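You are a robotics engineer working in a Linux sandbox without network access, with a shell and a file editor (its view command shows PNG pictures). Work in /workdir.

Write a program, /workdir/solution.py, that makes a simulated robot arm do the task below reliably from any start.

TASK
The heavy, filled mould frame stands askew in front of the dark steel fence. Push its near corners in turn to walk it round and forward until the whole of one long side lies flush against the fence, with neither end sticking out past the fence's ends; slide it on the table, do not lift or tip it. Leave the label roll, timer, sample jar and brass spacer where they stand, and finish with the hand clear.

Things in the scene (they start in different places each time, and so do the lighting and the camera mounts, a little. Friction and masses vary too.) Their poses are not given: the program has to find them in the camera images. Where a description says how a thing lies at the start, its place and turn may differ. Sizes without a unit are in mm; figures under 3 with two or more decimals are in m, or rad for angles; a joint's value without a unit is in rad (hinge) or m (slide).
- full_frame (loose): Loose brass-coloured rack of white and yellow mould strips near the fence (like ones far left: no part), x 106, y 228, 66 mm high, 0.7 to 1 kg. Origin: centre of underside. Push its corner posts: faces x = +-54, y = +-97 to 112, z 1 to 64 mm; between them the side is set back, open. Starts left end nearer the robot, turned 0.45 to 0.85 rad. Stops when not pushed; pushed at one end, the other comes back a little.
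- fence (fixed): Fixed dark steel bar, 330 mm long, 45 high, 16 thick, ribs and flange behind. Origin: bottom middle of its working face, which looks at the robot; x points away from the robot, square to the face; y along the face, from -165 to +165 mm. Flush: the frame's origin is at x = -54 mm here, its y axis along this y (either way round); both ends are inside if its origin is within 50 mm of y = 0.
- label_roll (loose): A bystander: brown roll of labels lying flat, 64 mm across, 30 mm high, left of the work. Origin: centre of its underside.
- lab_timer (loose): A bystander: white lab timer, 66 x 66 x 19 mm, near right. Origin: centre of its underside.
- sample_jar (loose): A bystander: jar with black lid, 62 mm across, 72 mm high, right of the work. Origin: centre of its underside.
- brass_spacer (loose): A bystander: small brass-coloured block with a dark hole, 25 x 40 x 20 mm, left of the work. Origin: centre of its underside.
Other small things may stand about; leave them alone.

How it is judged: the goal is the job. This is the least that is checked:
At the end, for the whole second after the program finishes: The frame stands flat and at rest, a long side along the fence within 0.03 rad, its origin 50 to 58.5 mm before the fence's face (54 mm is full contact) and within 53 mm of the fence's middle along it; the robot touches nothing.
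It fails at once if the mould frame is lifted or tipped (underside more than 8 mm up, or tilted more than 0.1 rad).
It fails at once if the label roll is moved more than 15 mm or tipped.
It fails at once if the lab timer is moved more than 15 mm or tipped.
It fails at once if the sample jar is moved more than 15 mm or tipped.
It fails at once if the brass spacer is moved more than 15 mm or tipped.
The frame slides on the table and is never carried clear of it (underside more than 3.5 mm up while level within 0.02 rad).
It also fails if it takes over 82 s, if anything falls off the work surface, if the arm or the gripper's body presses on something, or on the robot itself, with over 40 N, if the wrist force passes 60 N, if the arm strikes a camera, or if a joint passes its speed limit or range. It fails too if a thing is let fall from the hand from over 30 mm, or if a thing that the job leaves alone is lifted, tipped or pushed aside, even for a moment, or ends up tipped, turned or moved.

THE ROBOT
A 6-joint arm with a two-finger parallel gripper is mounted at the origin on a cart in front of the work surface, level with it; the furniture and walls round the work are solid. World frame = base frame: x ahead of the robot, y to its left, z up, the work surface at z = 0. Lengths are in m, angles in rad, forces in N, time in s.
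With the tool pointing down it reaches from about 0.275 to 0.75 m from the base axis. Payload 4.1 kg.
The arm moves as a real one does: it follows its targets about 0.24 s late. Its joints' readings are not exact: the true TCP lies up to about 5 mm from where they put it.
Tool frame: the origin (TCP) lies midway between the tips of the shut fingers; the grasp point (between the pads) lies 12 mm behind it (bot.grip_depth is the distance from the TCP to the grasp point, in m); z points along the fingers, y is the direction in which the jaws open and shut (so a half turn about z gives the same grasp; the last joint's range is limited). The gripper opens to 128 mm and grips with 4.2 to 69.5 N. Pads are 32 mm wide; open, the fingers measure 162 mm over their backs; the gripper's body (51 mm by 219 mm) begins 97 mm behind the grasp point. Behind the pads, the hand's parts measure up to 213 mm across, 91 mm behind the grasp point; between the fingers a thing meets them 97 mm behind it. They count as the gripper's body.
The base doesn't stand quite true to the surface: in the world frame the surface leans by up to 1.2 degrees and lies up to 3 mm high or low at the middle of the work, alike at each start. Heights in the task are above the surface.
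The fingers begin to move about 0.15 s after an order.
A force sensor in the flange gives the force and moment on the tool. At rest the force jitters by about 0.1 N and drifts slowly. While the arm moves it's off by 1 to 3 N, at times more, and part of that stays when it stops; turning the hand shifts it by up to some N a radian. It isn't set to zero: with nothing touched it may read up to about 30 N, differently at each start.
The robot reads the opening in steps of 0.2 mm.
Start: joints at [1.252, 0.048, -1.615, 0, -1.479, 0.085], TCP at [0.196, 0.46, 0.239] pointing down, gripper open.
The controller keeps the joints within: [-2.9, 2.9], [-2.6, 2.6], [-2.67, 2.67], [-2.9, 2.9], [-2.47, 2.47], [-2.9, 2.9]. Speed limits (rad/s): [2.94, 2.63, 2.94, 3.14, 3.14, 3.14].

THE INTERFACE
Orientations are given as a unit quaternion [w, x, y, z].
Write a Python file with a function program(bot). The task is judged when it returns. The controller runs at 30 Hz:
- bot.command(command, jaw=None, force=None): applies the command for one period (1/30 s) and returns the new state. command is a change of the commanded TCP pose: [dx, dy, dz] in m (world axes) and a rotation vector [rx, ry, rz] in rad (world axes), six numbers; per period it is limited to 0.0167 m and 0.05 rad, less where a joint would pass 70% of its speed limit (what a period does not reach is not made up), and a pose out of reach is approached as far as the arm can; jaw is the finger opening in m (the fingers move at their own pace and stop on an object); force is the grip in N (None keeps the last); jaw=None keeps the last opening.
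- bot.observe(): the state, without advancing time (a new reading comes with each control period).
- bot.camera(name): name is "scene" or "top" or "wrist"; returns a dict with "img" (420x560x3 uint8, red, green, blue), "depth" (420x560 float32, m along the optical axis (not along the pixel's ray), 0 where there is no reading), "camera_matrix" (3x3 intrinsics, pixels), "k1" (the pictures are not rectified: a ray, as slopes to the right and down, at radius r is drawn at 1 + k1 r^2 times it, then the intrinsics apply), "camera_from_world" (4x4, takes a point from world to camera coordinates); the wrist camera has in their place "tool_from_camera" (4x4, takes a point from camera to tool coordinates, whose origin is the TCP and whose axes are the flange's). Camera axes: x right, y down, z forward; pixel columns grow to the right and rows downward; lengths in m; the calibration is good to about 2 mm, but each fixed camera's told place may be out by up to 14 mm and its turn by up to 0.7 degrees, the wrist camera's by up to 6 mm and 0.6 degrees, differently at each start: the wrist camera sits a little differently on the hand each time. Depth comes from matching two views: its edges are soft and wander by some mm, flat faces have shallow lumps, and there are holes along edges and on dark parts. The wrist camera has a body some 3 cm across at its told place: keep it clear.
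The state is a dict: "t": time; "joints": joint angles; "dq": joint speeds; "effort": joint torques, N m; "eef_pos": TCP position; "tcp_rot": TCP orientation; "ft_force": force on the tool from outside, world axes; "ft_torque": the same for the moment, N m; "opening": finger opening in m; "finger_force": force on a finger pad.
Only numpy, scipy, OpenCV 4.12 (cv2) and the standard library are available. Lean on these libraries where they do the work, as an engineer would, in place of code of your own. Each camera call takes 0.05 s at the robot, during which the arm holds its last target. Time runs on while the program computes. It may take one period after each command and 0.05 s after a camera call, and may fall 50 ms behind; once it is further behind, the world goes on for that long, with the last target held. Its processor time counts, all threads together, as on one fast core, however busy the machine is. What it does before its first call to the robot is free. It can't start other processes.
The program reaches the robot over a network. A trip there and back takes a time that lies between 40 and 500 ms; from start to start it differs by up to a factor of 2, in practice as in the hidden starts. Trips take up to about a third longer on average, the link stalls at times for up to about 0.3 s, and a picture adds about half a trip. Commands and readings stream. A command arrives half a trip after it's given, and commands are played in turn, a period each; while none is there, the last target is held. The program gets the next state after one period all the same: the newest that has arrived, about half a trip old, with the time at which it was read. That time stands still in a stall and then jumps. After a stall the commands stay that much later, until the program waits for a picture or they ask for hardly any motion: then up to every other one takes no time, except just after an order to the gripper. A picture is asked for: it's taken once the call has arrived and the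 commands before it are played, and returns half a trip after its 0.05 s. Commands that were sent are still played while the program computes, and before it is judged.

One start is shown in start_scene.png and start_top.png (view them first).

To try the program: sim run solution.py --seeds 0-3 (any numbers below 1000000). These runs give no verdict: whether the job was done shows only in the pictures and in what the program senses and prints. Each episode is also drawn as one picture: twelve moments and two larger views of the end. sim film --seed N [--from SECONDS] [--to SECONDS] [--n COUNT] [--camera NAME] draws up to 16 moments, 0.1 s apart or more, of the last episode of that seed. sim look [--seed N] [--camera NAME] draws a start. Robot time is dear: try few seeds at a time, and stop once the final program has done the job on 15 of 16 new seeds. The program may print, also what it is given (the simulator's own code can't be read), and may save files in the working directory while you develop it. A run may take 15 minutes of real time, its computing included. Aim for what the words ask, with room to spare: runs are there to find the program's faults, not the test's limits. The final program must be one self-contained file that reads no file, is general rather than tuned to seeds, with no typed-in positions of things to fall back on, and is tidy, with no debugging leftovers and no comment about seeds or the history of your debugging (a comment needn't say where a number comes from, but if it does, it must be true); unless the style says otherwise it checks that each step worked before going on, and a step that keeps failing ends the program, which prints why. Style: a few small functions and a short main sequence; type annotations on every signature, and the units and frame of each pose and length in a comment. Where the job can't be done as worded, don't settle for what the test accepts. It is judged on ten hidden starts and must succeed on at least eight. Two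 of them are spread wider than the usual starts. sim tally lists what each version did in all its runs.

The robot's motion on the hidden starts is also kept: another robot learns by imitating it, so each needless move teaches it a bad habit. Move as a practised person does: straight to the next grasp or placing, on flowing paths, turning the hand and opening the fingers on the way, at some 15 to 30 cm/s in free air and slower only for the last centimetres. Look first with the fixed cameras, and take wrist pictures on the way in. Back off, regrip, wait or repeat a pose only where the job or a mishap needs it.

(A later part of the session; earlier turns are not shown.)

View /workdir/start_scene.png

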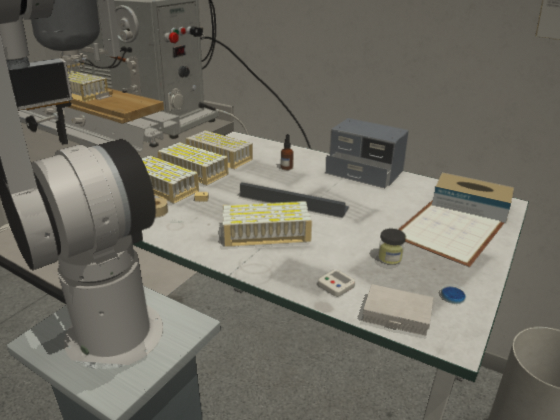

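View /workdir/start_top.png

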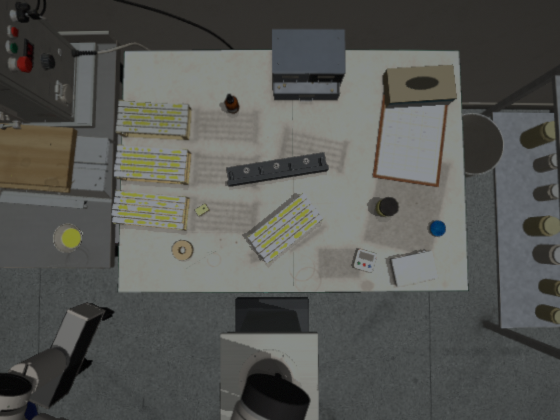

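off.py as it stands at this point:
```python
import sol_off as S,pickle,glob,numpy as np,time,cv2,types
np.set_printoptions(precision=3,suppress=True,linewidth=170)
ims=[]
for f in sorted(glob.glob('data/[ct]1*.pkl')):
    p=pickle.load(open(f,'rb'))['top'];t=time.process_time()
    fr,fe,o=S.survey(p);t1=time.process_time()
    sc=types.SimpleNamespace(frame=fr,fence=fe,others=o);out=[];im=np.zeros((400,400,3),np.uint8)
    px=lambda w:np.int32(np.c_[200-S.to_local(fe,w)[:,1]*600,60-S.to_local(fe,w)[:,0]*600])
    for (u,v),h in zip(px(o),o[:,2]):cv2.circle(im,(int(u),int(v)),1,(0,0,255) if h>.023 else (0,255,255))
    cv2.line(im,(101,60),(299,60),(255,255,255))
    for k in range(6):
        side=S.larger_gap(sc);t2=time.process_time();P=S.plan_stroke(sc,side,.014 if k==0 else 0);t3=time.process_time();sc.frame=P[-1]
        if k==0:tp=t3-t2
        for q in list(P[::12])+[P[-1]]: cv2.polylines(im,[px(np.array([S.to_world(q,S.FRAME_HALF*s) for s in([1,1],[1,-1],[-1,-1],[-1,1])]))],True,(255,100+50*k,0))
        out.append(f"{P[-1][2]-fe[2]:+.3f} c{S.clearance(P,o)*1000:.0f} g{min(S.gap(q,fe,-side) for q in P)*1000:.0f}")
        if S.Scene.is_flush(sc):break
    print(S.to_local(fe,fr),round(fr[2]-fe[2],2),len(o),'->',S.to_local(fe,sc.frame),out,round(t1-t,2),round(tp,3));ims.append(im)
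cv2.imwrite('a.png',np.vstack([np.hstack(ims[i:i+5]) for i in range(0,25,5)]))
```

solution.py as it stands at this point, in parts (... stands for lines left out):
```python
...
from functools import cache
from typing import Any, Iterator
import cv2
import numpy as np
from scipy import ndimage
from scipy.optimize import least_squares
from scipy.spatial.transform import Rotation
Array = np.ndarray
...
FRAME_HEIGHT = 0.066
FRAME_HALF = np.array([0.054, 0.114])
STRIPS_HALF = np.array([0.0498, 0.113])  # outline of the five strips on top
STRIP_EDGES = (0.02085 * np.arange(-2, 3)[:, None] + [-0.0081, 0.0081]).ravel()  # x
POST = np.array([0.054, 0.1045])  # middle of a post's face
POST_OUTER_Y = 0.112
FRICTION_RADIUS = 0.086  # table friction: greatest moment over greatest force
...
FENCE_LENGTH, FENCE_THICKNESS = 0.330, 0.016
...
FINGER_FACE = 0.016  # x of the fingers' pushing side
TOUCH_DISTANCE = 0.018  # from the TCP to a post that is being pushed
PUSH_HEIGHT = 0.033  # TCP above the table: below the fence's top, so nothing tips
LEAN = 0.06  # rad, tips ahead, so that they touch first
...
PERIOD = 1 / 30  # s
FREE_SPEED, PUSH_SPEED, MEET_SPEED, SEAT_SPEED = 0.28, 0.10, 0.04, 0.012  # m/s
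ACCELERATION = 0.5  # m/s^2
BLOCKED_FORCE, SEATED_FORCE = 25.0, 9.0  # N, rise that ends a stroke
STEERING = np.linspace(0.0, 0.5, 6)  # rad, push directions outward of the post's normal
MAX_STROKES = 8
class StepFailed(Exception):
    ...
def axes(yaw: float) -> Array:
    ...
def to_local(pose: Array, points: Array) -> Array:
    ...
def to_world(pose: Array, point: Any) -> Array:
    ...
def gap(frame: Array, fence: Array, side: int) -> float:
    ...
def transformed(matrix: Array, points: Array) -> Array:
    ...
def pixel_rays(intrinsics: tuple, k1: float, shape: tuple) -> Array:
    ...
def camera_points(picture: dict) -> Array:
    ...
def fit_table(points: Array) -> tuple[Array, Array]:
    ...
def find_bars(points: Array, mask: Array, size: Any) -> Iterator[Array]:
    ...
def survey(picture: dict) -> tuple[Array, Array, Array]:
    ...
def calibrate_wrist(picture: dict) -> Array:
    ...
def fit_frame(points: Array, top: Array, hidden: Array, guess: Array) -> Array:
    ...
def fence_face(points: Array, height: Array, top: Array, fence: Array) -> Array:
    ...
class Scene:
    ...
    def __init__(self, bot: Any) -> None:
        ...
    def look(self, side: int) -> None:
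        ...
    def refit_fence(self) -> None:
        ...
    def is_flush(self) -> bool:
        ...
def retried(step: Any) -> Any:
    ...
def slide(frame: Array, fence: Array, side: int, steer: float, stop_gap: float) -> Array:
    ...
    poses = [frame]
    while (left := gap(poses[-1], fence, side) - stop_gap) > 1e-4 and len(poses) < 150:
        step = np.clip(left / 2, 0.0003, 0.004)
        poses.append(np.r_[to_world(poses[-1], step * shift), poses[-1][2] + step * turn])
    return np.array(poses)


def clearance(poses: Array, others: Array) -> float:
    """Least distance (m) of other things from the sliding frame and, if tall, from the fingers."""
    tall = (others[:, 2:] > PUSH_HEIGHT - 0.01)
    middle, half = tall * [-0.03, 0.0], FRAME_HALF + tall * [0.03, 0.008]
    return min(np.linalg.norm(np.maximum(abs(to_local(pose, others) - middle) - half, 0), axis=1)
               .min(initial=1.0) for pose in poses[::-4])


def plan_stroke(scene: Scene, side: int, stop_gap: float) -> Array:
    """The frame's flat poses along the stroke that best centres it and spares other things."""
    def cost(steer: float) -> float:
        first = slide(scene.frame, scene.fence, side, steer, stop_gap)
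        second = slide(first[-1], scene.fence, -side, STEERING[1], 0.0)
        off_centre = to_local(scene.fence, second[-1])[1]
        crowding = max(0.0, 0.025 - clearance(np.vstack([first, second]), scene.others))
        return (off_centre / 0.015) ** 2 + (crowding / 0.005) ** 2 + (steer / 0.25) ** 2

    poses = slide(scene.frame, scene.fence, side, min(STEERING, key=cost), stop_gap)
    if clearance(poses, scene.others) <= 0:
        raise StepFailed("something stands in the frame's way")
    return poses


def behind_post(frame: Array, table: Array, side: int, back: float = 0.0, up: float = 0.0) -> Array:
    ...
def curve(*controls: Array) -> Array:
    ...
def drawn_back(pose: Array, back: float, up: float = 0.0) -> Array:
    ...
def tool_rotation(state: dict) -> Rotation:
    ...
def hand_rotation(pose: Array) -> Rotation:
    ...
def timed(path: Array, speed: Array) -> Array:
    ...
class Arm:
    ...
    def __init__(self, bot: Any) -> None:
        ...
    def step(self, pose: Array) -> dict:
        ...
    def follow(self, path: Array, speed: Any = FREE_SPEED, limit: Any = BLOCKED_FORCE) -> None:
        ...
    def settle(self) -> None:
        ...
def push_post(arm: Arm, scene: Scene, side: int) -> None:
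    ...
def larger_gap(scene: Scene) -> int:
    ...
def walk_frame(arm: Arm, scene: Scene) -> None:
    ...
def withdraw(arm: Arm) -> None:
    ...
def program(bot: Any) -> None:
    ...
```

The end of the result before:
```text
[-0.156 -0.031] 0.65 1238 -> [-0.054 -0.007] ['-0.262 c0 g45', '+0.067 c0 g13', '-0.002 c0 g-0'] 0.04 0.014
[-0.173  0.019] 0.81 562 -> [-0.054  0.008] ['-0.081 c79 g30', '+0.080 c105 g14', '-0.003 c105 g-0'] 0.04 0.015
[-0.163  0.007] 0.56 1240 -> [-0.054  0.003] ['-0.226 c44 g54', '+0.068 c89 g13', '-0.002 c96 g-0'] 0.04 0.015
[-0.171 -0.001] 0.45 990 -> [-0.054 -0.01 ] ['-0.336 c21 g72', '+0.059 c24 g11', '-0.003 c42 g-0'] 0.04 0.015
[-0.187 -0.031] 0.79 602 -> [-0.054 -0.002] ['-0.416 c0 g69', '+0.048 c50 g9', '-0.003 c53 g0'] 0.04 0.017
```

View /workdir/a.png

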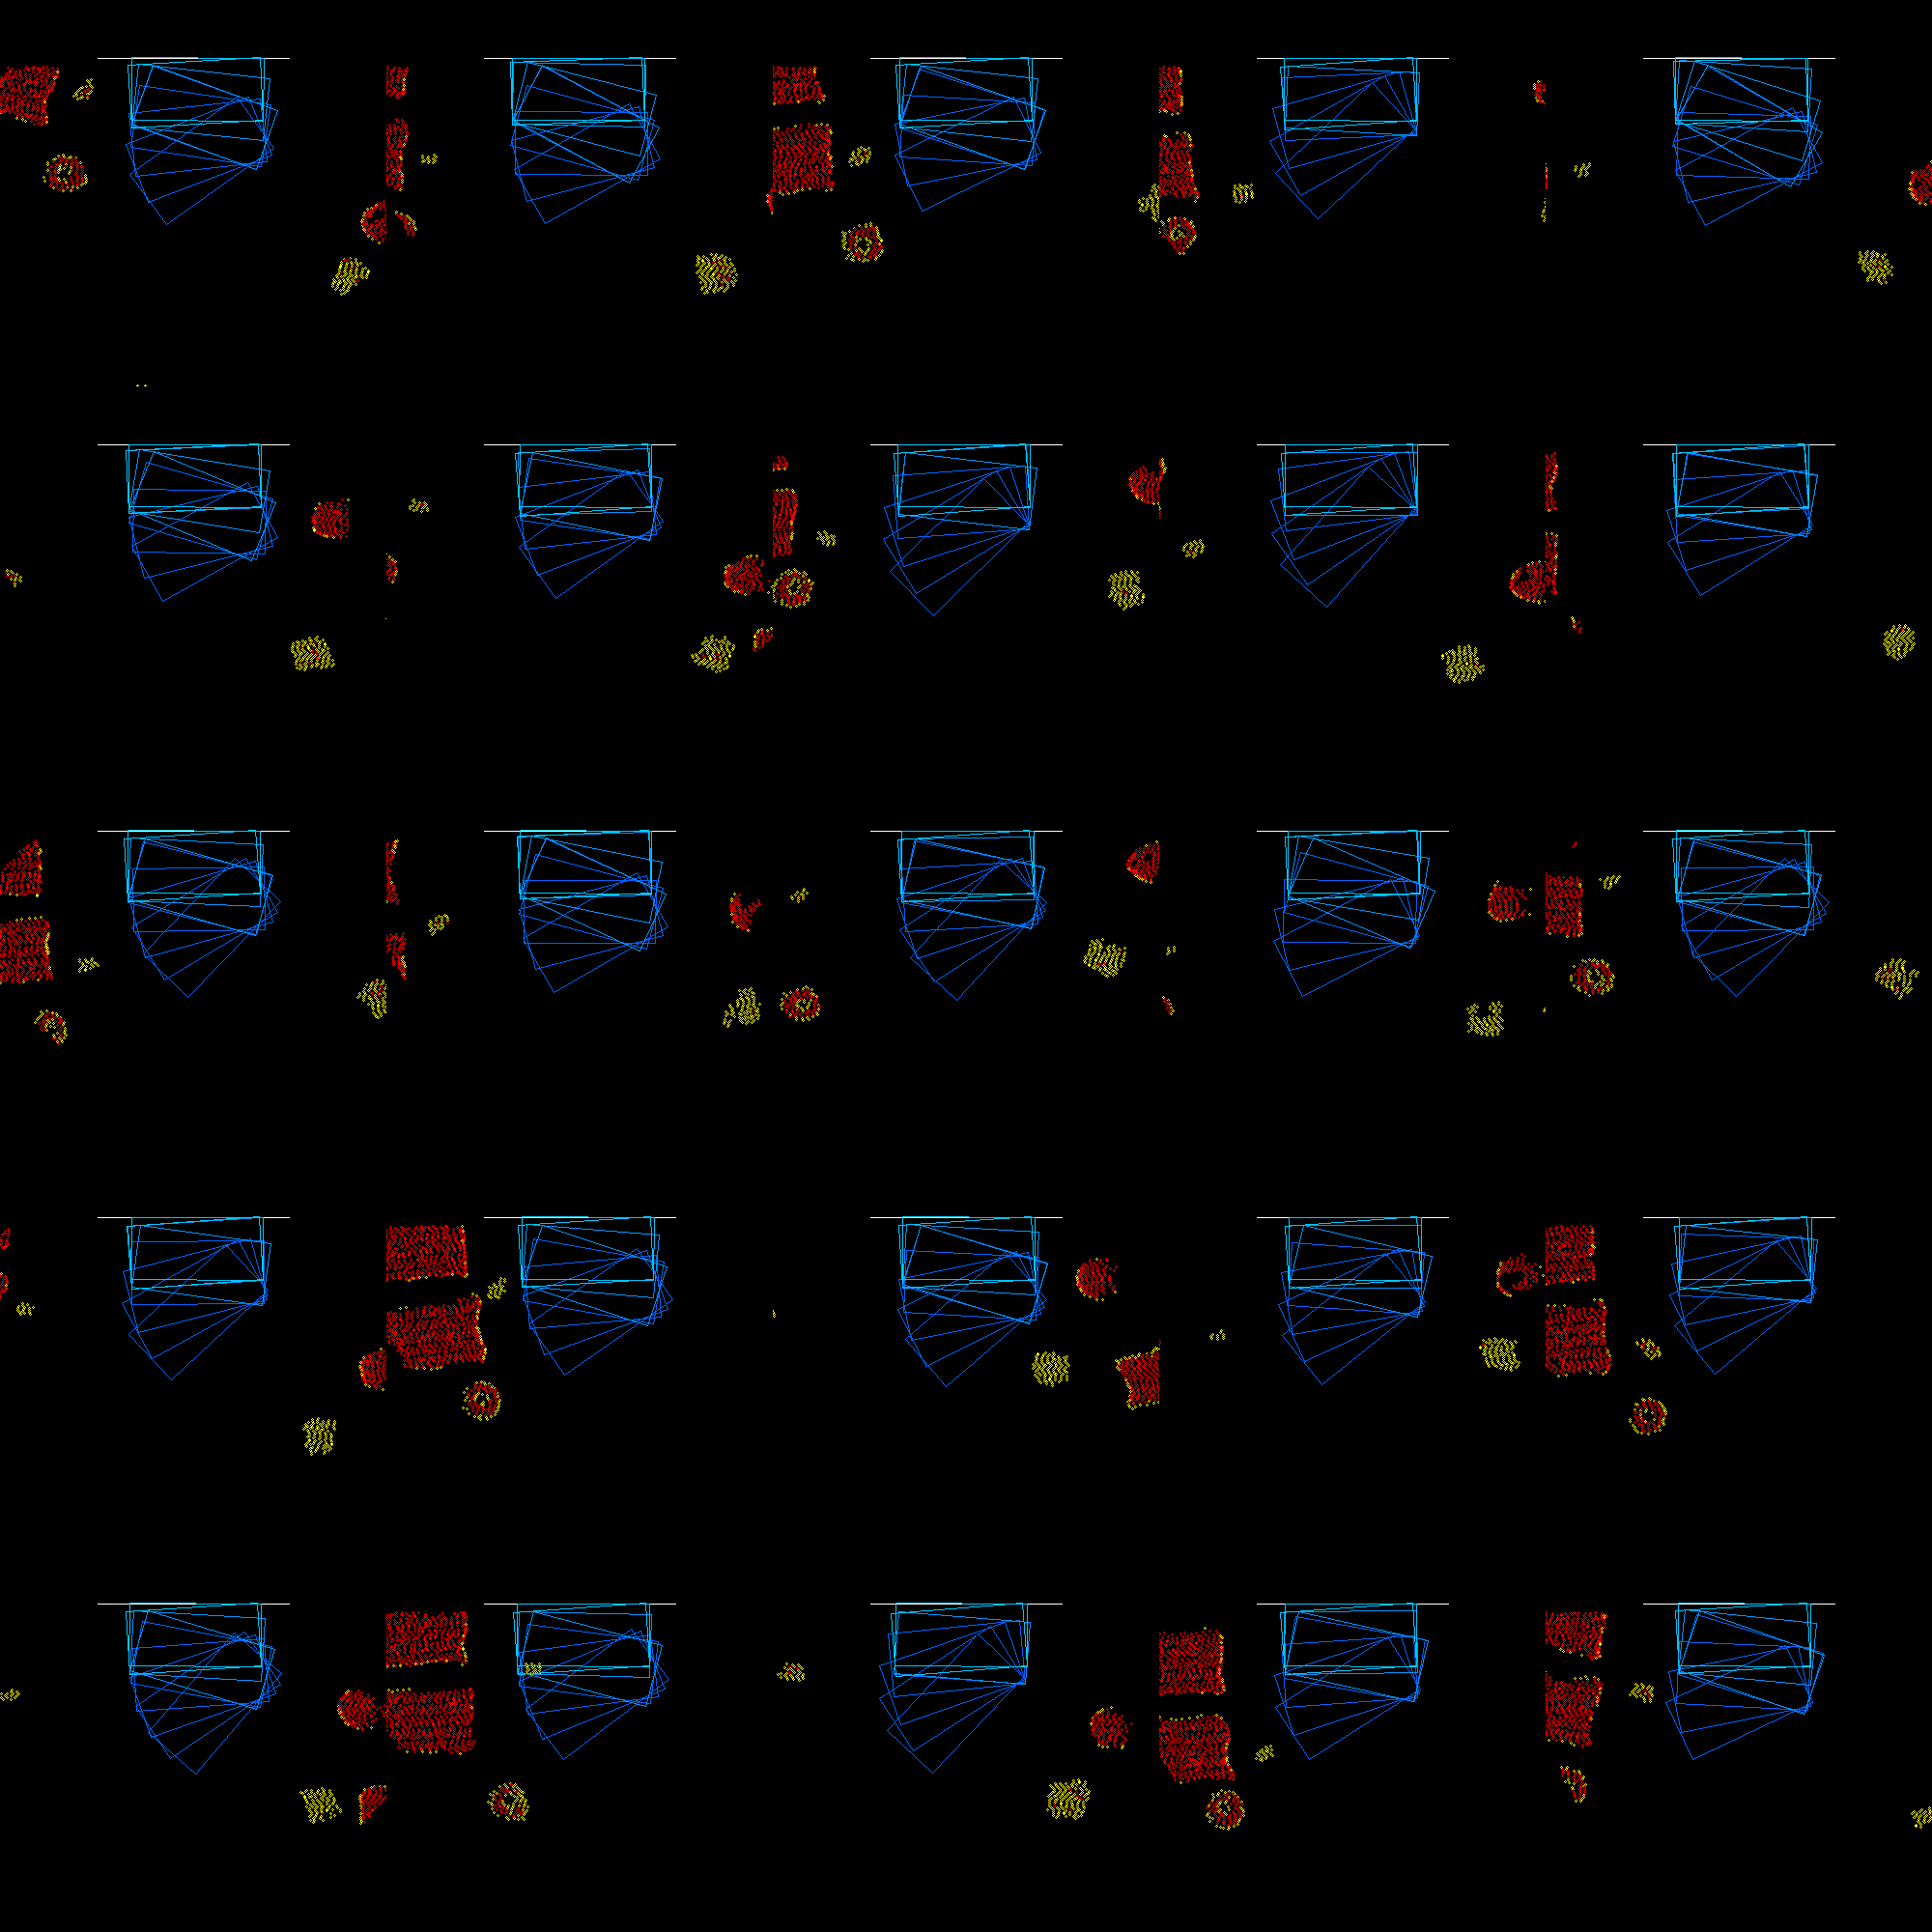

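```bash
cd /workdir; cat > an6.py <<'E'
import sol_off as S,pickle,glob,numpy as np,cv2
from scipy import ndimage
F=sorted(glob.glob('data/[ct]1*.pkl'));ims=[]
for i in(21,25,16):
    p=pickle.load(open(F[i],'rb'))['top'];print(F[i])
    P=S.transformed(np.linalg.inv(p["camera_from_world"]), S.camera_points(p));_,h=S.fit_table(P)
    z=cv2.applyColorMap(np.clip(np.nan_to_num(h+.01)/.05*255,0,255).astype(np.uint8),cv2.COLORMAP_TURBO)
    s=np.s_[110:300,170:370]
    ims.append(cv2.resize(np.vstack([p['img'][...,::-1][s],z[s]]),None,fx=3.2,fy=3.2,interpolation=cv2.INTER_CUBIC))
cv2.imwrite('a.png',np.hstack(ims))
for f in F:
    p=pickle.load(open(f,'rb'))['top'];fr,fe,o=S.survey(p)
    k=(o[:,1]>.1)&(o[:,1]<.275)&(o[:,0]>.43);c=o[k,:2].mean(0)
    print(c.round(3),k.sum(),'fence',fe.round(3),'rel',S.to_local(fe,c).round(3),'rel frame',S.to_local(fr,c).round(3))
E
python3 an6.py 2>/dev/null
```

View /workdir/a.png

```text
data/t1799221499771713425.pkl
data/t1799221502257587137.pkl
data/t1799221497166343660.pkl
[0.508 0.235] 43 fence [0.651 0.062 0.206] rel [-0.104  0.199] rel frame [0.185 0.131]
[0.569 0.26 ] 162 fence [ 0.72  -0.039  0.036] rel [-0.141  0.304] rel frame [0.194 0.255]
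[0.567 0.241] 46 fence [ 0.684  0.019 -0.167] rel [-0.152  0.199] rel frame [0.101 0.176]
[0.606 0.244] 98 fence [ 0.679 -0.033 -0.204] rel [-0.128  0.257] rel frame [0.19  0.156]
[0.652 0.259] 98 fence [ 0.751 -0.081 -0.093] rel [-0.13   0.329] rel frame [0.214 0.279]
[0.653 0.258] 60 fence [ 0.725 -0.113 -0.176] rel [-0.136  0.353] rel frame [0.209 0.311]
[0.51  0.237] 87 fence [ 0.679 -0.078  0.1  ] rel [-0.136  0.331] rel frame [0.221 0.274]
[0.52  0.253] 77 fence [ 0.653 -0.036 -0.097] rel [-0.16   0.275] rel frame [0.198 0.174]
[0.56  0.218] 32 fence [ 0.749 -0.046  0.091] rel [-0.165  0.28 ] rel frame [0.198 0.186]
[0.612 0.267] 109 fence [ 0.739 -0.055 -0.04 ] rel [-0.14   0.316] rel frame [0.181 0.263]
[0.615 0.253] 61 fence [ 0.709  0.    -0.148] rel [-0.13   0.236] rel frame [0.218 0.159]
[0.642 0.233] 40 fence [ 0.723 -0.048 -0.142] rel [-0.12   0.266] rel frame [0.194 0.227]
[0.549 0.248] 39 fence [ 0.629 -0.09  -0.139] rel [-0.126  0.324] rel frame [0.286 0.199]
[0.553 0.253] 26 fence [ 0.738 -0.097 -0.115] rel [-0.224  0.326] rel frame [0.112 0.298]
[0.531 0.254] 99 fence [ 0.647 -0.017 -0.059] rel [-0.131  0.264] rel frame [0.24  0.185]
[0.546 0.243] 21 fence [ 0.743 -0.025  0.156] rel [-0.153  0.295] rel frame [0.215 0.216]
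[0.617 0.253] 51 fence [ 0.698  0.072 -0.205] rel [-0.117  0.161] rel frame [0.151 0.135]
[0.462 0.232] 39 fence [ 0.634 -0.137 -0.055] rel [-0.193  0.359] rel frame [0.234 0.295]
[0.504 0.186] 11 fence [ 0.664 -0.079 -0.179] rel [-0.204  0.232] rel frame [0.124 0.201]
[0.543 0.223] 41 fence [ 0.717  0.022 -0.169] rel [-0.206  0.169] rel frame [0.078 0.17 ]
[0.529 0.244] 53 fence [ 0.711 -0.128  0.002] rel [-0.181  0.372] rel frame [0.304 0.275]
[0.61  0.216] 38 fence [ 0.728  0.075 -0.134] rel [-0.136  0.124] rel frame [0.11  0.111]
[0.537 0.245] 105 fence [ 0.694 -0.096  0.059] rel [-0.136  0.35 ] rel frame [0.265 0.202]
[0.609 0.259] 203 fence [ 0.762  0.018 -0.152] rel [-0.188  0.215] rel frame [0.091 0.189]
[0.569 0.212] 33 fence [0.728 0.052 0.033] rel [-0.154  0.165] rel frame [0.087 0.142]
[0.546 0.204] 17 fence [ 0.684 -0.148 -0.055] rel [-0.156  0.344] rel frame [0.287 0.242]
```

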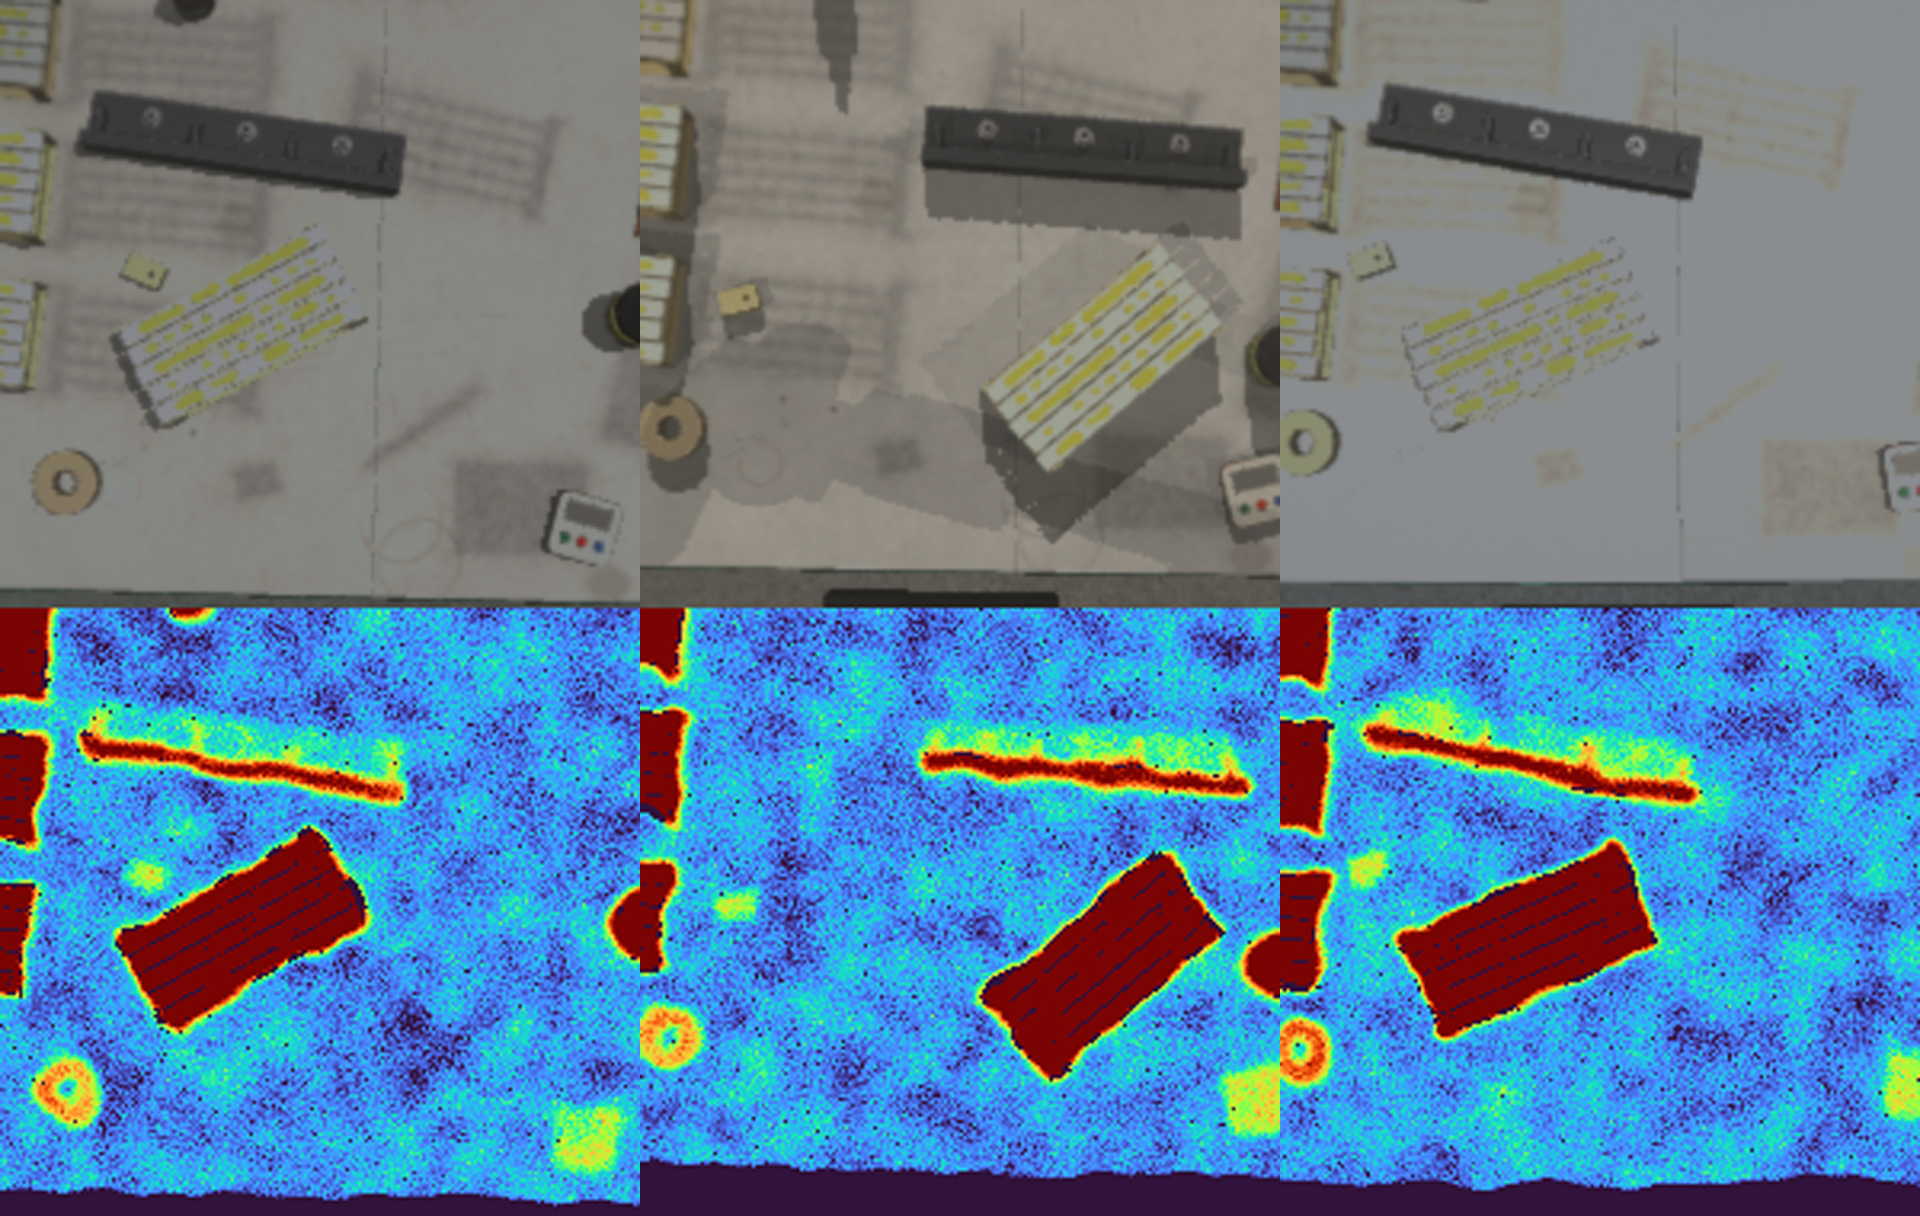

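```bash
cd /workdir; python3 - <<'E'
s=open('solution.py').read()
a=s.index("def clearance(");b=s.index("def plan_stroke(")
s=s[:a]+'''def clearance(poses: Array, side: int, others: Array) -> float:
    """Least distance (m) of other things from the sliding frame and, if tall, from the fingers."""
    def distance(points: Array, middle: Any, half: Any) -> float:
        outside = np.array([abs(to_local(pose, points) - middle) - half for pose in poses[::-3]])
        return np.linalg.norm(np.maximum(outside, 0), axis=-1).min(initial=1.0)

    tall = others[others[:, 2] > PUSH_HEIGHT - 0.008]
    return min(distance(others, 0.0, FRAME_HALF),
               distance(tall, [-POST[0] - TOUCH_DISTANCE, side * POST[1]], 0.018))


'''+s[b:]
s=s.replace("clearance(np.vstack([first, second]), scene.others))","min(clearance(first, side, scene.others),\n                                         clearance(second, -side, scene.others)))")
s=s.replace("clearance(poses, scene.others) <= 0","clearance(poses, side, scene.others) <= 0")
open('solution.py','w').write(s)
E
sed 's/if clearance(poses, side, scene.others) <= 0/if False/' solution.py > sol_off.py; sed -i 's/S.clearance(P,o)/S.clearance(P,side,o)/' off.py; python3 off.py | tail -5
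cat > harness.py <<'E'

import pickle, time
np.set_printoptions(precision=4,suppress=True,linewidth=200)
_program=program;_look=Scene.look;_plan=plan_stroke
G={}
class Spy:
    def __init__(s,b): s.b=b;s.log=[];s.pics=[];s.p=b.observe()['eef_pos'].copy();s.mark=0
    def observe(s): return s.b.observe()
    def camera(s,n):
        c=s.b.camera(n);s.pics.append((n,c,s.b.observe()));return c
    def command(s,c,**k):
        st=s.b.command(c,**k);s.p=s.p+c[:3];s.log.append(np.r_[st['t'],s.p,st['eef_pos'],st['ft_force'],abs(st['dq']).max()]);return st
def rel(sc,q): return np.r_[to_local(sc.fence,q)*1000,q[2]-sc.fence[2]].round(3)
def look(sc,side):
    pred=sc.frame.copy();t0=time.process_time();fe=sc.fence.copy()
    try:_look(sc,side)
    except StepFailed as e: print('LOOK FAILED',e);raise
    st=sc.bot.pics[-1][2];G['sc']=sc;L=np.array(sc.bot.log[sc.bot.mark:] or sc.bot.log[-2:]);sc.bot.mark=len(sc.bot.log)
    f=-(L[:,7:9]-L[len(L)//3,7:9])@axes(sc.frame[2])[:,0]
    print(f"t{st['t']:.1f} s{side:+d} pred",rel(sc,pred).round(3).tolist(),'seen',rel(sc,sc.frame).tolist(),f"gaps {gap(sc.frame,sc.fence,1)*1e3:.1f} {gap(sc.frame,sc.fence,-1)*1e3:.1f}",'tcp',(to_local(sc.frame,st['eef_pos'])*1000).round(1).tolist(),f"F max {f[len(L)//3:].max():.0f} end {f[-1]:.0f} dfence {to_local(fe,sc.fence)[0]*1e3:.1f} {sc.fence[2]-fe[2]:.3f} n{len(sc.faces.get(side,[]))} cpu {time.process_time()-t0:.2f}")
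def plan_stroke(sc,side,g):
    P=_plan(sc,side,g)
    if len(P)>1:
        d=to_local(P[0],to_world(P[1],POST*[-1,side]))-POST*[-1,side];print(f"   steer {side*np.arctan2(d[1],d[0]):.2f} clear {clearance(P,side,sc.others)*1e3:.0f}")
    return P
Scene.look=look
_Arm=Arm.__init__
def ai(s,b): _Arm(s,b);G['arm']=s
Arm.__init__=ai
def program(bot):
    s=Spy(bot);_program(s);print('done at',bot.observe()['t'])
    if 'sc' in G and VERIFY:
        sc=G['sc'];a=G['arm'];e=np.r_[to_world(sc.fence,[-.09,0]),.16,sc.fence[2],0]
        a.follow(np.linspace(a.pose,e,40));c=s.camera('wrist');st=bot.observe()
        P=transformed(sc.mount,camera_points(c))@tool_rotation(st).as_matrix().T+st['eef_pos'];_,h=fit_table(P)
        top=cv2.medianBlur(((abs(h-.066)<.003)&np.all(abs(to_local(sc.frame,P))<FRAME_HALF+.02,-1)).astype(np.uint8),3)
        Lf=to_local(sc.fence,P);bar=cv2.erode(((abs(h-.045)<.002)&(abs(Lf[...,0]-.008)<.012)&(abs(Lf[...,1])<.19)).astype(np.uint8),np.ones((2,2)))>0
        try:
            q=fit_frame(P,top,top>1,sc.frame);sc.faces={0:fence_face(P,h,top,sc.fence)};sc.refit_fence();y=np.percentile(Lf[bar][:,1],[.3,99.7])
            print('VERIFY',rel(sc,q).tolist(),'fence ends',(y*1000).round(0),len(sc.faces[0]))
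        except Exception as e: print('verify failed',e)
    n=time.time_ns()%10**12;pickle.dump((np.array(s.log),s.pics),open(f'data/r{n}.pkl','wb'));print('file',n)
VERIFY=True
E
cat solution.py harness.py > dev.py; sim run dev.py --seeds 0-2
```

```text
[-0.156 -0.031] 0.65 1238 -> [-0.054 -0.007] ['-0.262 c0 g45', '+0.067 c0 g13', '-0.002 c0 g-0'] 0.04 0.023
[-0.173  0.019] 0.81 562 -> [-0.054  0.008] ['-0.081 c130 g30', '+0.080 c112 g14', '-0.003 c144 g-0'] 0.04 0.019
[-0.163  0.007] 0.56 1240 -> [-0.054  0.003] ['-0.226 c43 g54', '+0.068 c104 g13', '-0.002 c96 g-0'] 0.04 0.024
[-0.171 -0.001] 0.45 990 -> [-0.054 -0.01 ] ['-0.336 c24 g72', '+0.059 c52 g11', '-0.003 c46 g-0'] 0.04 0.023
[-0.187 -0.031] 0.79 602 -> [-0.054 -0.002] ['-0.416 c31 g69', '+0.048 c55 g9', '-0.003 c82 g0'] 0.04 0.022
seed 0: ran (19.95 s, 0.21 s of it while the program computed)
  peaks (forces smoothed over 0.04 s; joint_speed as a share of its limit): {'wrist_N': 7.76, 'joint_speed': 0.26}
  printed:
    t3.1 s+1 pred [-151.497, 13.856, 0.751] seen [-160.578, 12.363, 0.762] gaps 198.9 44.2 tcp [-102.4, 100.7] F max 2 end -1 dfence -9.1 0.000 n0 cpu 0.07
       steer -0.01 clear 46
    t6.1 s+1 pred [-69.338, 2.003, -0.065] seen [-77.933, 2.779, -0.125] gaps 10.4 38.3 tcp [-69.8, 100.4] F max 2 end -3 dfence -3.6 0.019 n3677 cpu 0.03
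       steer 0.09 clear 107
    t8.8 s-1 pred [-59.356, 8.733, 0.08] seen [-63.825, 7.684, 0.093] gaps 20.4 -0.3 tcp [-69.7, -102.6] F max 5 end 5 dfence -0.7 -0.006 n1035 cpu 0.03
       steer -0.01 clear 104
    t11.3 s+1 pred [-52.867, 2.606, -0.012] seen [-54.626, 3.831, -0.011] gaps -0.6 1.9 tcp [-70.3, 103.4] F max 4 end 4 dfence -0.4 0.001 n740 cpu 0.03
       steer -0.00 clear 119
    t13.5 s-1 pred [-52.831, 4.836, 0.009] seen [-55.066, 5.436, 0.009] gaps 2.1 0.1 tcp [-70.0, -104.8] F max 2 end 2 dfence 0.1 -0.000 n647 cpu 0.03
       steer -0.00 clear 120
    t15.7 s+1 pred [-52.96, 4.405, -0.012] seen [-53.113, 3.77, 0.009] gaps 0.2 -1.9 tcp [-70.1, 106.4] F max 2 end 1 dfence -0.1 0.001 n668 cpu 0.03
    The frame lies flush against the fence.
    done at 17.0
    verify failed what the wrist camera sees does not fit the frame
    file 735107591088
seed 1: ran (21.23 s, 0.2 s of it while the program computed)
  peaks (forces smoothed over 0.04 s; joint_speed as a share of its limit): {'wrist_N': 7.05, 'joint_speed': 0.3}
  printed:
    t3.2 s+1 pred [-184.252, -0.915, 0.622] seen [-177.88, -15.397, 0.597] gaps 196.1 70.3 tcp [-110.9, 117.1] F max 2 end 1 dfence 6.4 0.000 n0 cpu 0.06
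       steer 0.19 clear 71
    t6.5 s+1 pred [-100.057, -23.224, -0.336] seen [-105.159, -24.369, -0.361] gaps 15.1 94.2 tcp [-70.6, 105.8] F max 6 end 5 dfence -3.1 -0.021 n3594 cpu 0.04
       steer -0.01 clear 67
    t9.7 s-1 pred [-59.33, -8.083, 0.073] seen [-65.429, -8.546, 0.109] gaps 24.0 -0.5 tcp [-70.2, -101.8] F max 3 end 0 dfence -0.4 -0.002 n1063 cpu 0.03
       steer 0.09 clear 67
    t12.3 s+1 pred [-53.834, -12.305, -0.018] seen [-55.72, -12.259, -0.018] gaps -0.3 3.8 tcp [-70.3, 104.5] F max 4 end 2 dfence -0.1 0.000 n1204 cpu 0.04
       steer -0.00 clear 71
    t14.7 s-1 pred [-53.166, -10.814, 0.009] seen [-55.264, -10.126, 0.013] gaps 2.7 -0.1 tcp [-70.5, -104.9] F max 2 end 2 dfence 0.2 -0.000 n415 cpu 0.03
       steer -0.00 clear 71
    t16.9 s+1 pred [-53.019, -11.335, -0.01] seen [-53.589, -12.442, 0.004] gaps 0.0 -0.8 tcp [-70.5, 106.4] F max 3 end 2 dfence -0.0 0.000 n1189 cpu 0.03
    The frame lies flush against the fence.
    done at 18.2167
    VERIFY [-70.157, -10.524, 0.001] fence ends [-165.  158.] 205
    file 735750090489
seed 2: ran (20.88 s, 0.22 s of it while the program computed)
  peaks (forces smoothed over 0.04 s; joint_speed as a share of its limit): {'wrist_N': 7.21, 'joint_speed': 0.22}
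  printed:
    t3.0 s+1 pred [-152.508, 3.252, 0.452] seen [-165.556, -2.845, 0.487] gaps 170.3 65.4 tcp [-93.3, 108.0] F max 2 end 0 dfence -13.0 0.000 n0 cpu 0.07
       steer 0.19 clear 40
    t6.0 s+1 pred [-99.665, -9.258, -0.343] seen [-106.371, -7.786, -0.386] gaps 14.2 98.5 tcp [-69.8, 102.4] F max 3 end 1 dfence -1.9 0.013 n2796 cpu 0.05
       steer 0.09 clear 63
    t9.4 s-1 pred [-61.278, 1.607, 0.098] seen [-67.623, 1.249, 0.132] gaps 28.8 -0.6 tcp [-69.7, -102.2] F max 4 end 4 dfence -1.0 -0.005 n2097 cpu 0.04
       steer -0.01 clear 59
    t12.0 s+1 pred [-52.878, -5.446, -0.01] seen [-55.169, -4.154, -0.013] gaps -0.3 2.6 tcp [-70.2, 103.0] F max 2 end 0 dfence -0.2 -0.000 n794 cpu 0.03
       steer -0.00 clear 73
    t14.3 s-1 pred [-53.455, -2.892, 0.008] seen [-55.664, -1.594, 0.008] gaps 2.6 0.7 tcp [-70.0, -105.6] F max 2 end 1 dfence 0.5 0.001 n483 cpu 0.04
       steer -0.00 clear 58
    t16.5 s+1 pred [-53.544, -2.837, -0.013] seen [-53.891, -4.324, 0.009] gaps 0.9 -1.1 tcp [-69.9, 107.5] F max 1 end 1 dfence 0.1 -0.001 n787 cpu 0.04
    The frame lies flush against the fence.
    done at 17.9083
    VERIFY [-70.072, -2.838, 0.006] fence ends [-162.  158.] 218
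    file 735654410495
seed 0 drawn, picture: /workdir/pics/film_31_0.png
seed 1 drawn, picture: /workdir/pics/film_31_1.png
seed 2 drawn, picture: /workdir/pics/film_31_2.png
3 run
```

```bash
cd /workdir; cat > an7.py <<'E'
from solution import *
import pickle,sys
np.set_printoptions(precision=4,suppress=True,linewidth=200)
ims=[]
for n in sys.argv[1:]:
    log,pics=pickle.load(open(f'data/r{n}.pkl','rb'))
    fr,fe,_=survey(pics[0][1]);mount=calibrate_wrist(pics[1][1]);_,c,st=pics[-1]
    P=transformed(mount,camera_points(c))@tool_rotation(st).as_matrix().T+st['eef_pos'];pl,h=fit_table(P)
    yaw=tool_rotation(st).as_euler('xyz')[2];F=np.r_[st['eef_pos'][:2]+.09*axes(yaw)[:,0],yaw]
    # orthophoto at frame top height
    X,Y=np.meshgrid(np.arange(.03,-.12,-.0002),np.arange(.18,-.18,-.0002),indexing='ij');W=np.dstack([X,Y])@axes(yaw).T+F[:2]
    W=np.dstack([W,W@pl[:2]+pl[2]+.065]);T=(W-st['eef_pos'])@tool_rotation(st).as_matrix();C=transformed(np.linalg.inv(mount),T);r=C[...,:2]/C[...,2:];r*=1+c['k1']*(r**2).sum(-1,keepdims=True)
    K=c['camera_matrix'];uv=(r*K[0,0]+K[:2,2]).astype(np.float32);o=cv2.remap(c['img'],uv,None,cv2.INTER_CUBIC)[...,::-1].copy();ims.append(o)
    L=to_local(F,P);top=(abs(h-.066)<.003)
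    out=[]
    for k in range(5):
        m=top&(abs(L[...,0]+.054-.02085*(k-2))<.0104)&(abs(L[...,1])<.085);out.append(np.polyfit(L[m][:,1],L[m][:,0],1))
    bar=(abs(h-.045)<.002)&(abs(L[...,0]-.008)<.014)&(abs(L[...,1])<.19)
    print('strips',np.array(out).T,'bar',[ (L[bar&(s*L[...,1]>.13)&(s*L[...,1]<.155)].mean(0)) for s in(1,-1)])
cv2.imwrite('a.png',np.vstack(ims))
E
python3 an7.py 735107591088 735750090489 735654410495
```

View /workdir/a.png

```text
strips [[-0.0023 -0.0056 -0.0076 -0.0066 -0.0064]
 [-0.0944 -0.0741 -0.0532 -0.0325 -0.0119]] bar [array([0.008 , 0.1424]), array([ 0.0094, -0.1427])]
strips [[-0.0021 -0.0051 -0.0031 -0.0046 -0.0002]
 [-0.096  -0.0755 -0.0546 -0.0337 -0.0131]] bar [array([0.0073, 0.1427]), array([ 0.0084, -0.1427])]
strips [[-0.0003 -0.0062 -0.0092 -0.0089 -0.013 ]
 [-0.0952 -0.0747 -0.0541 -0.0335 -0.0127]] bar [array([0.0076, 0.1425]), array([ 0.0084, -0.1422])]
```

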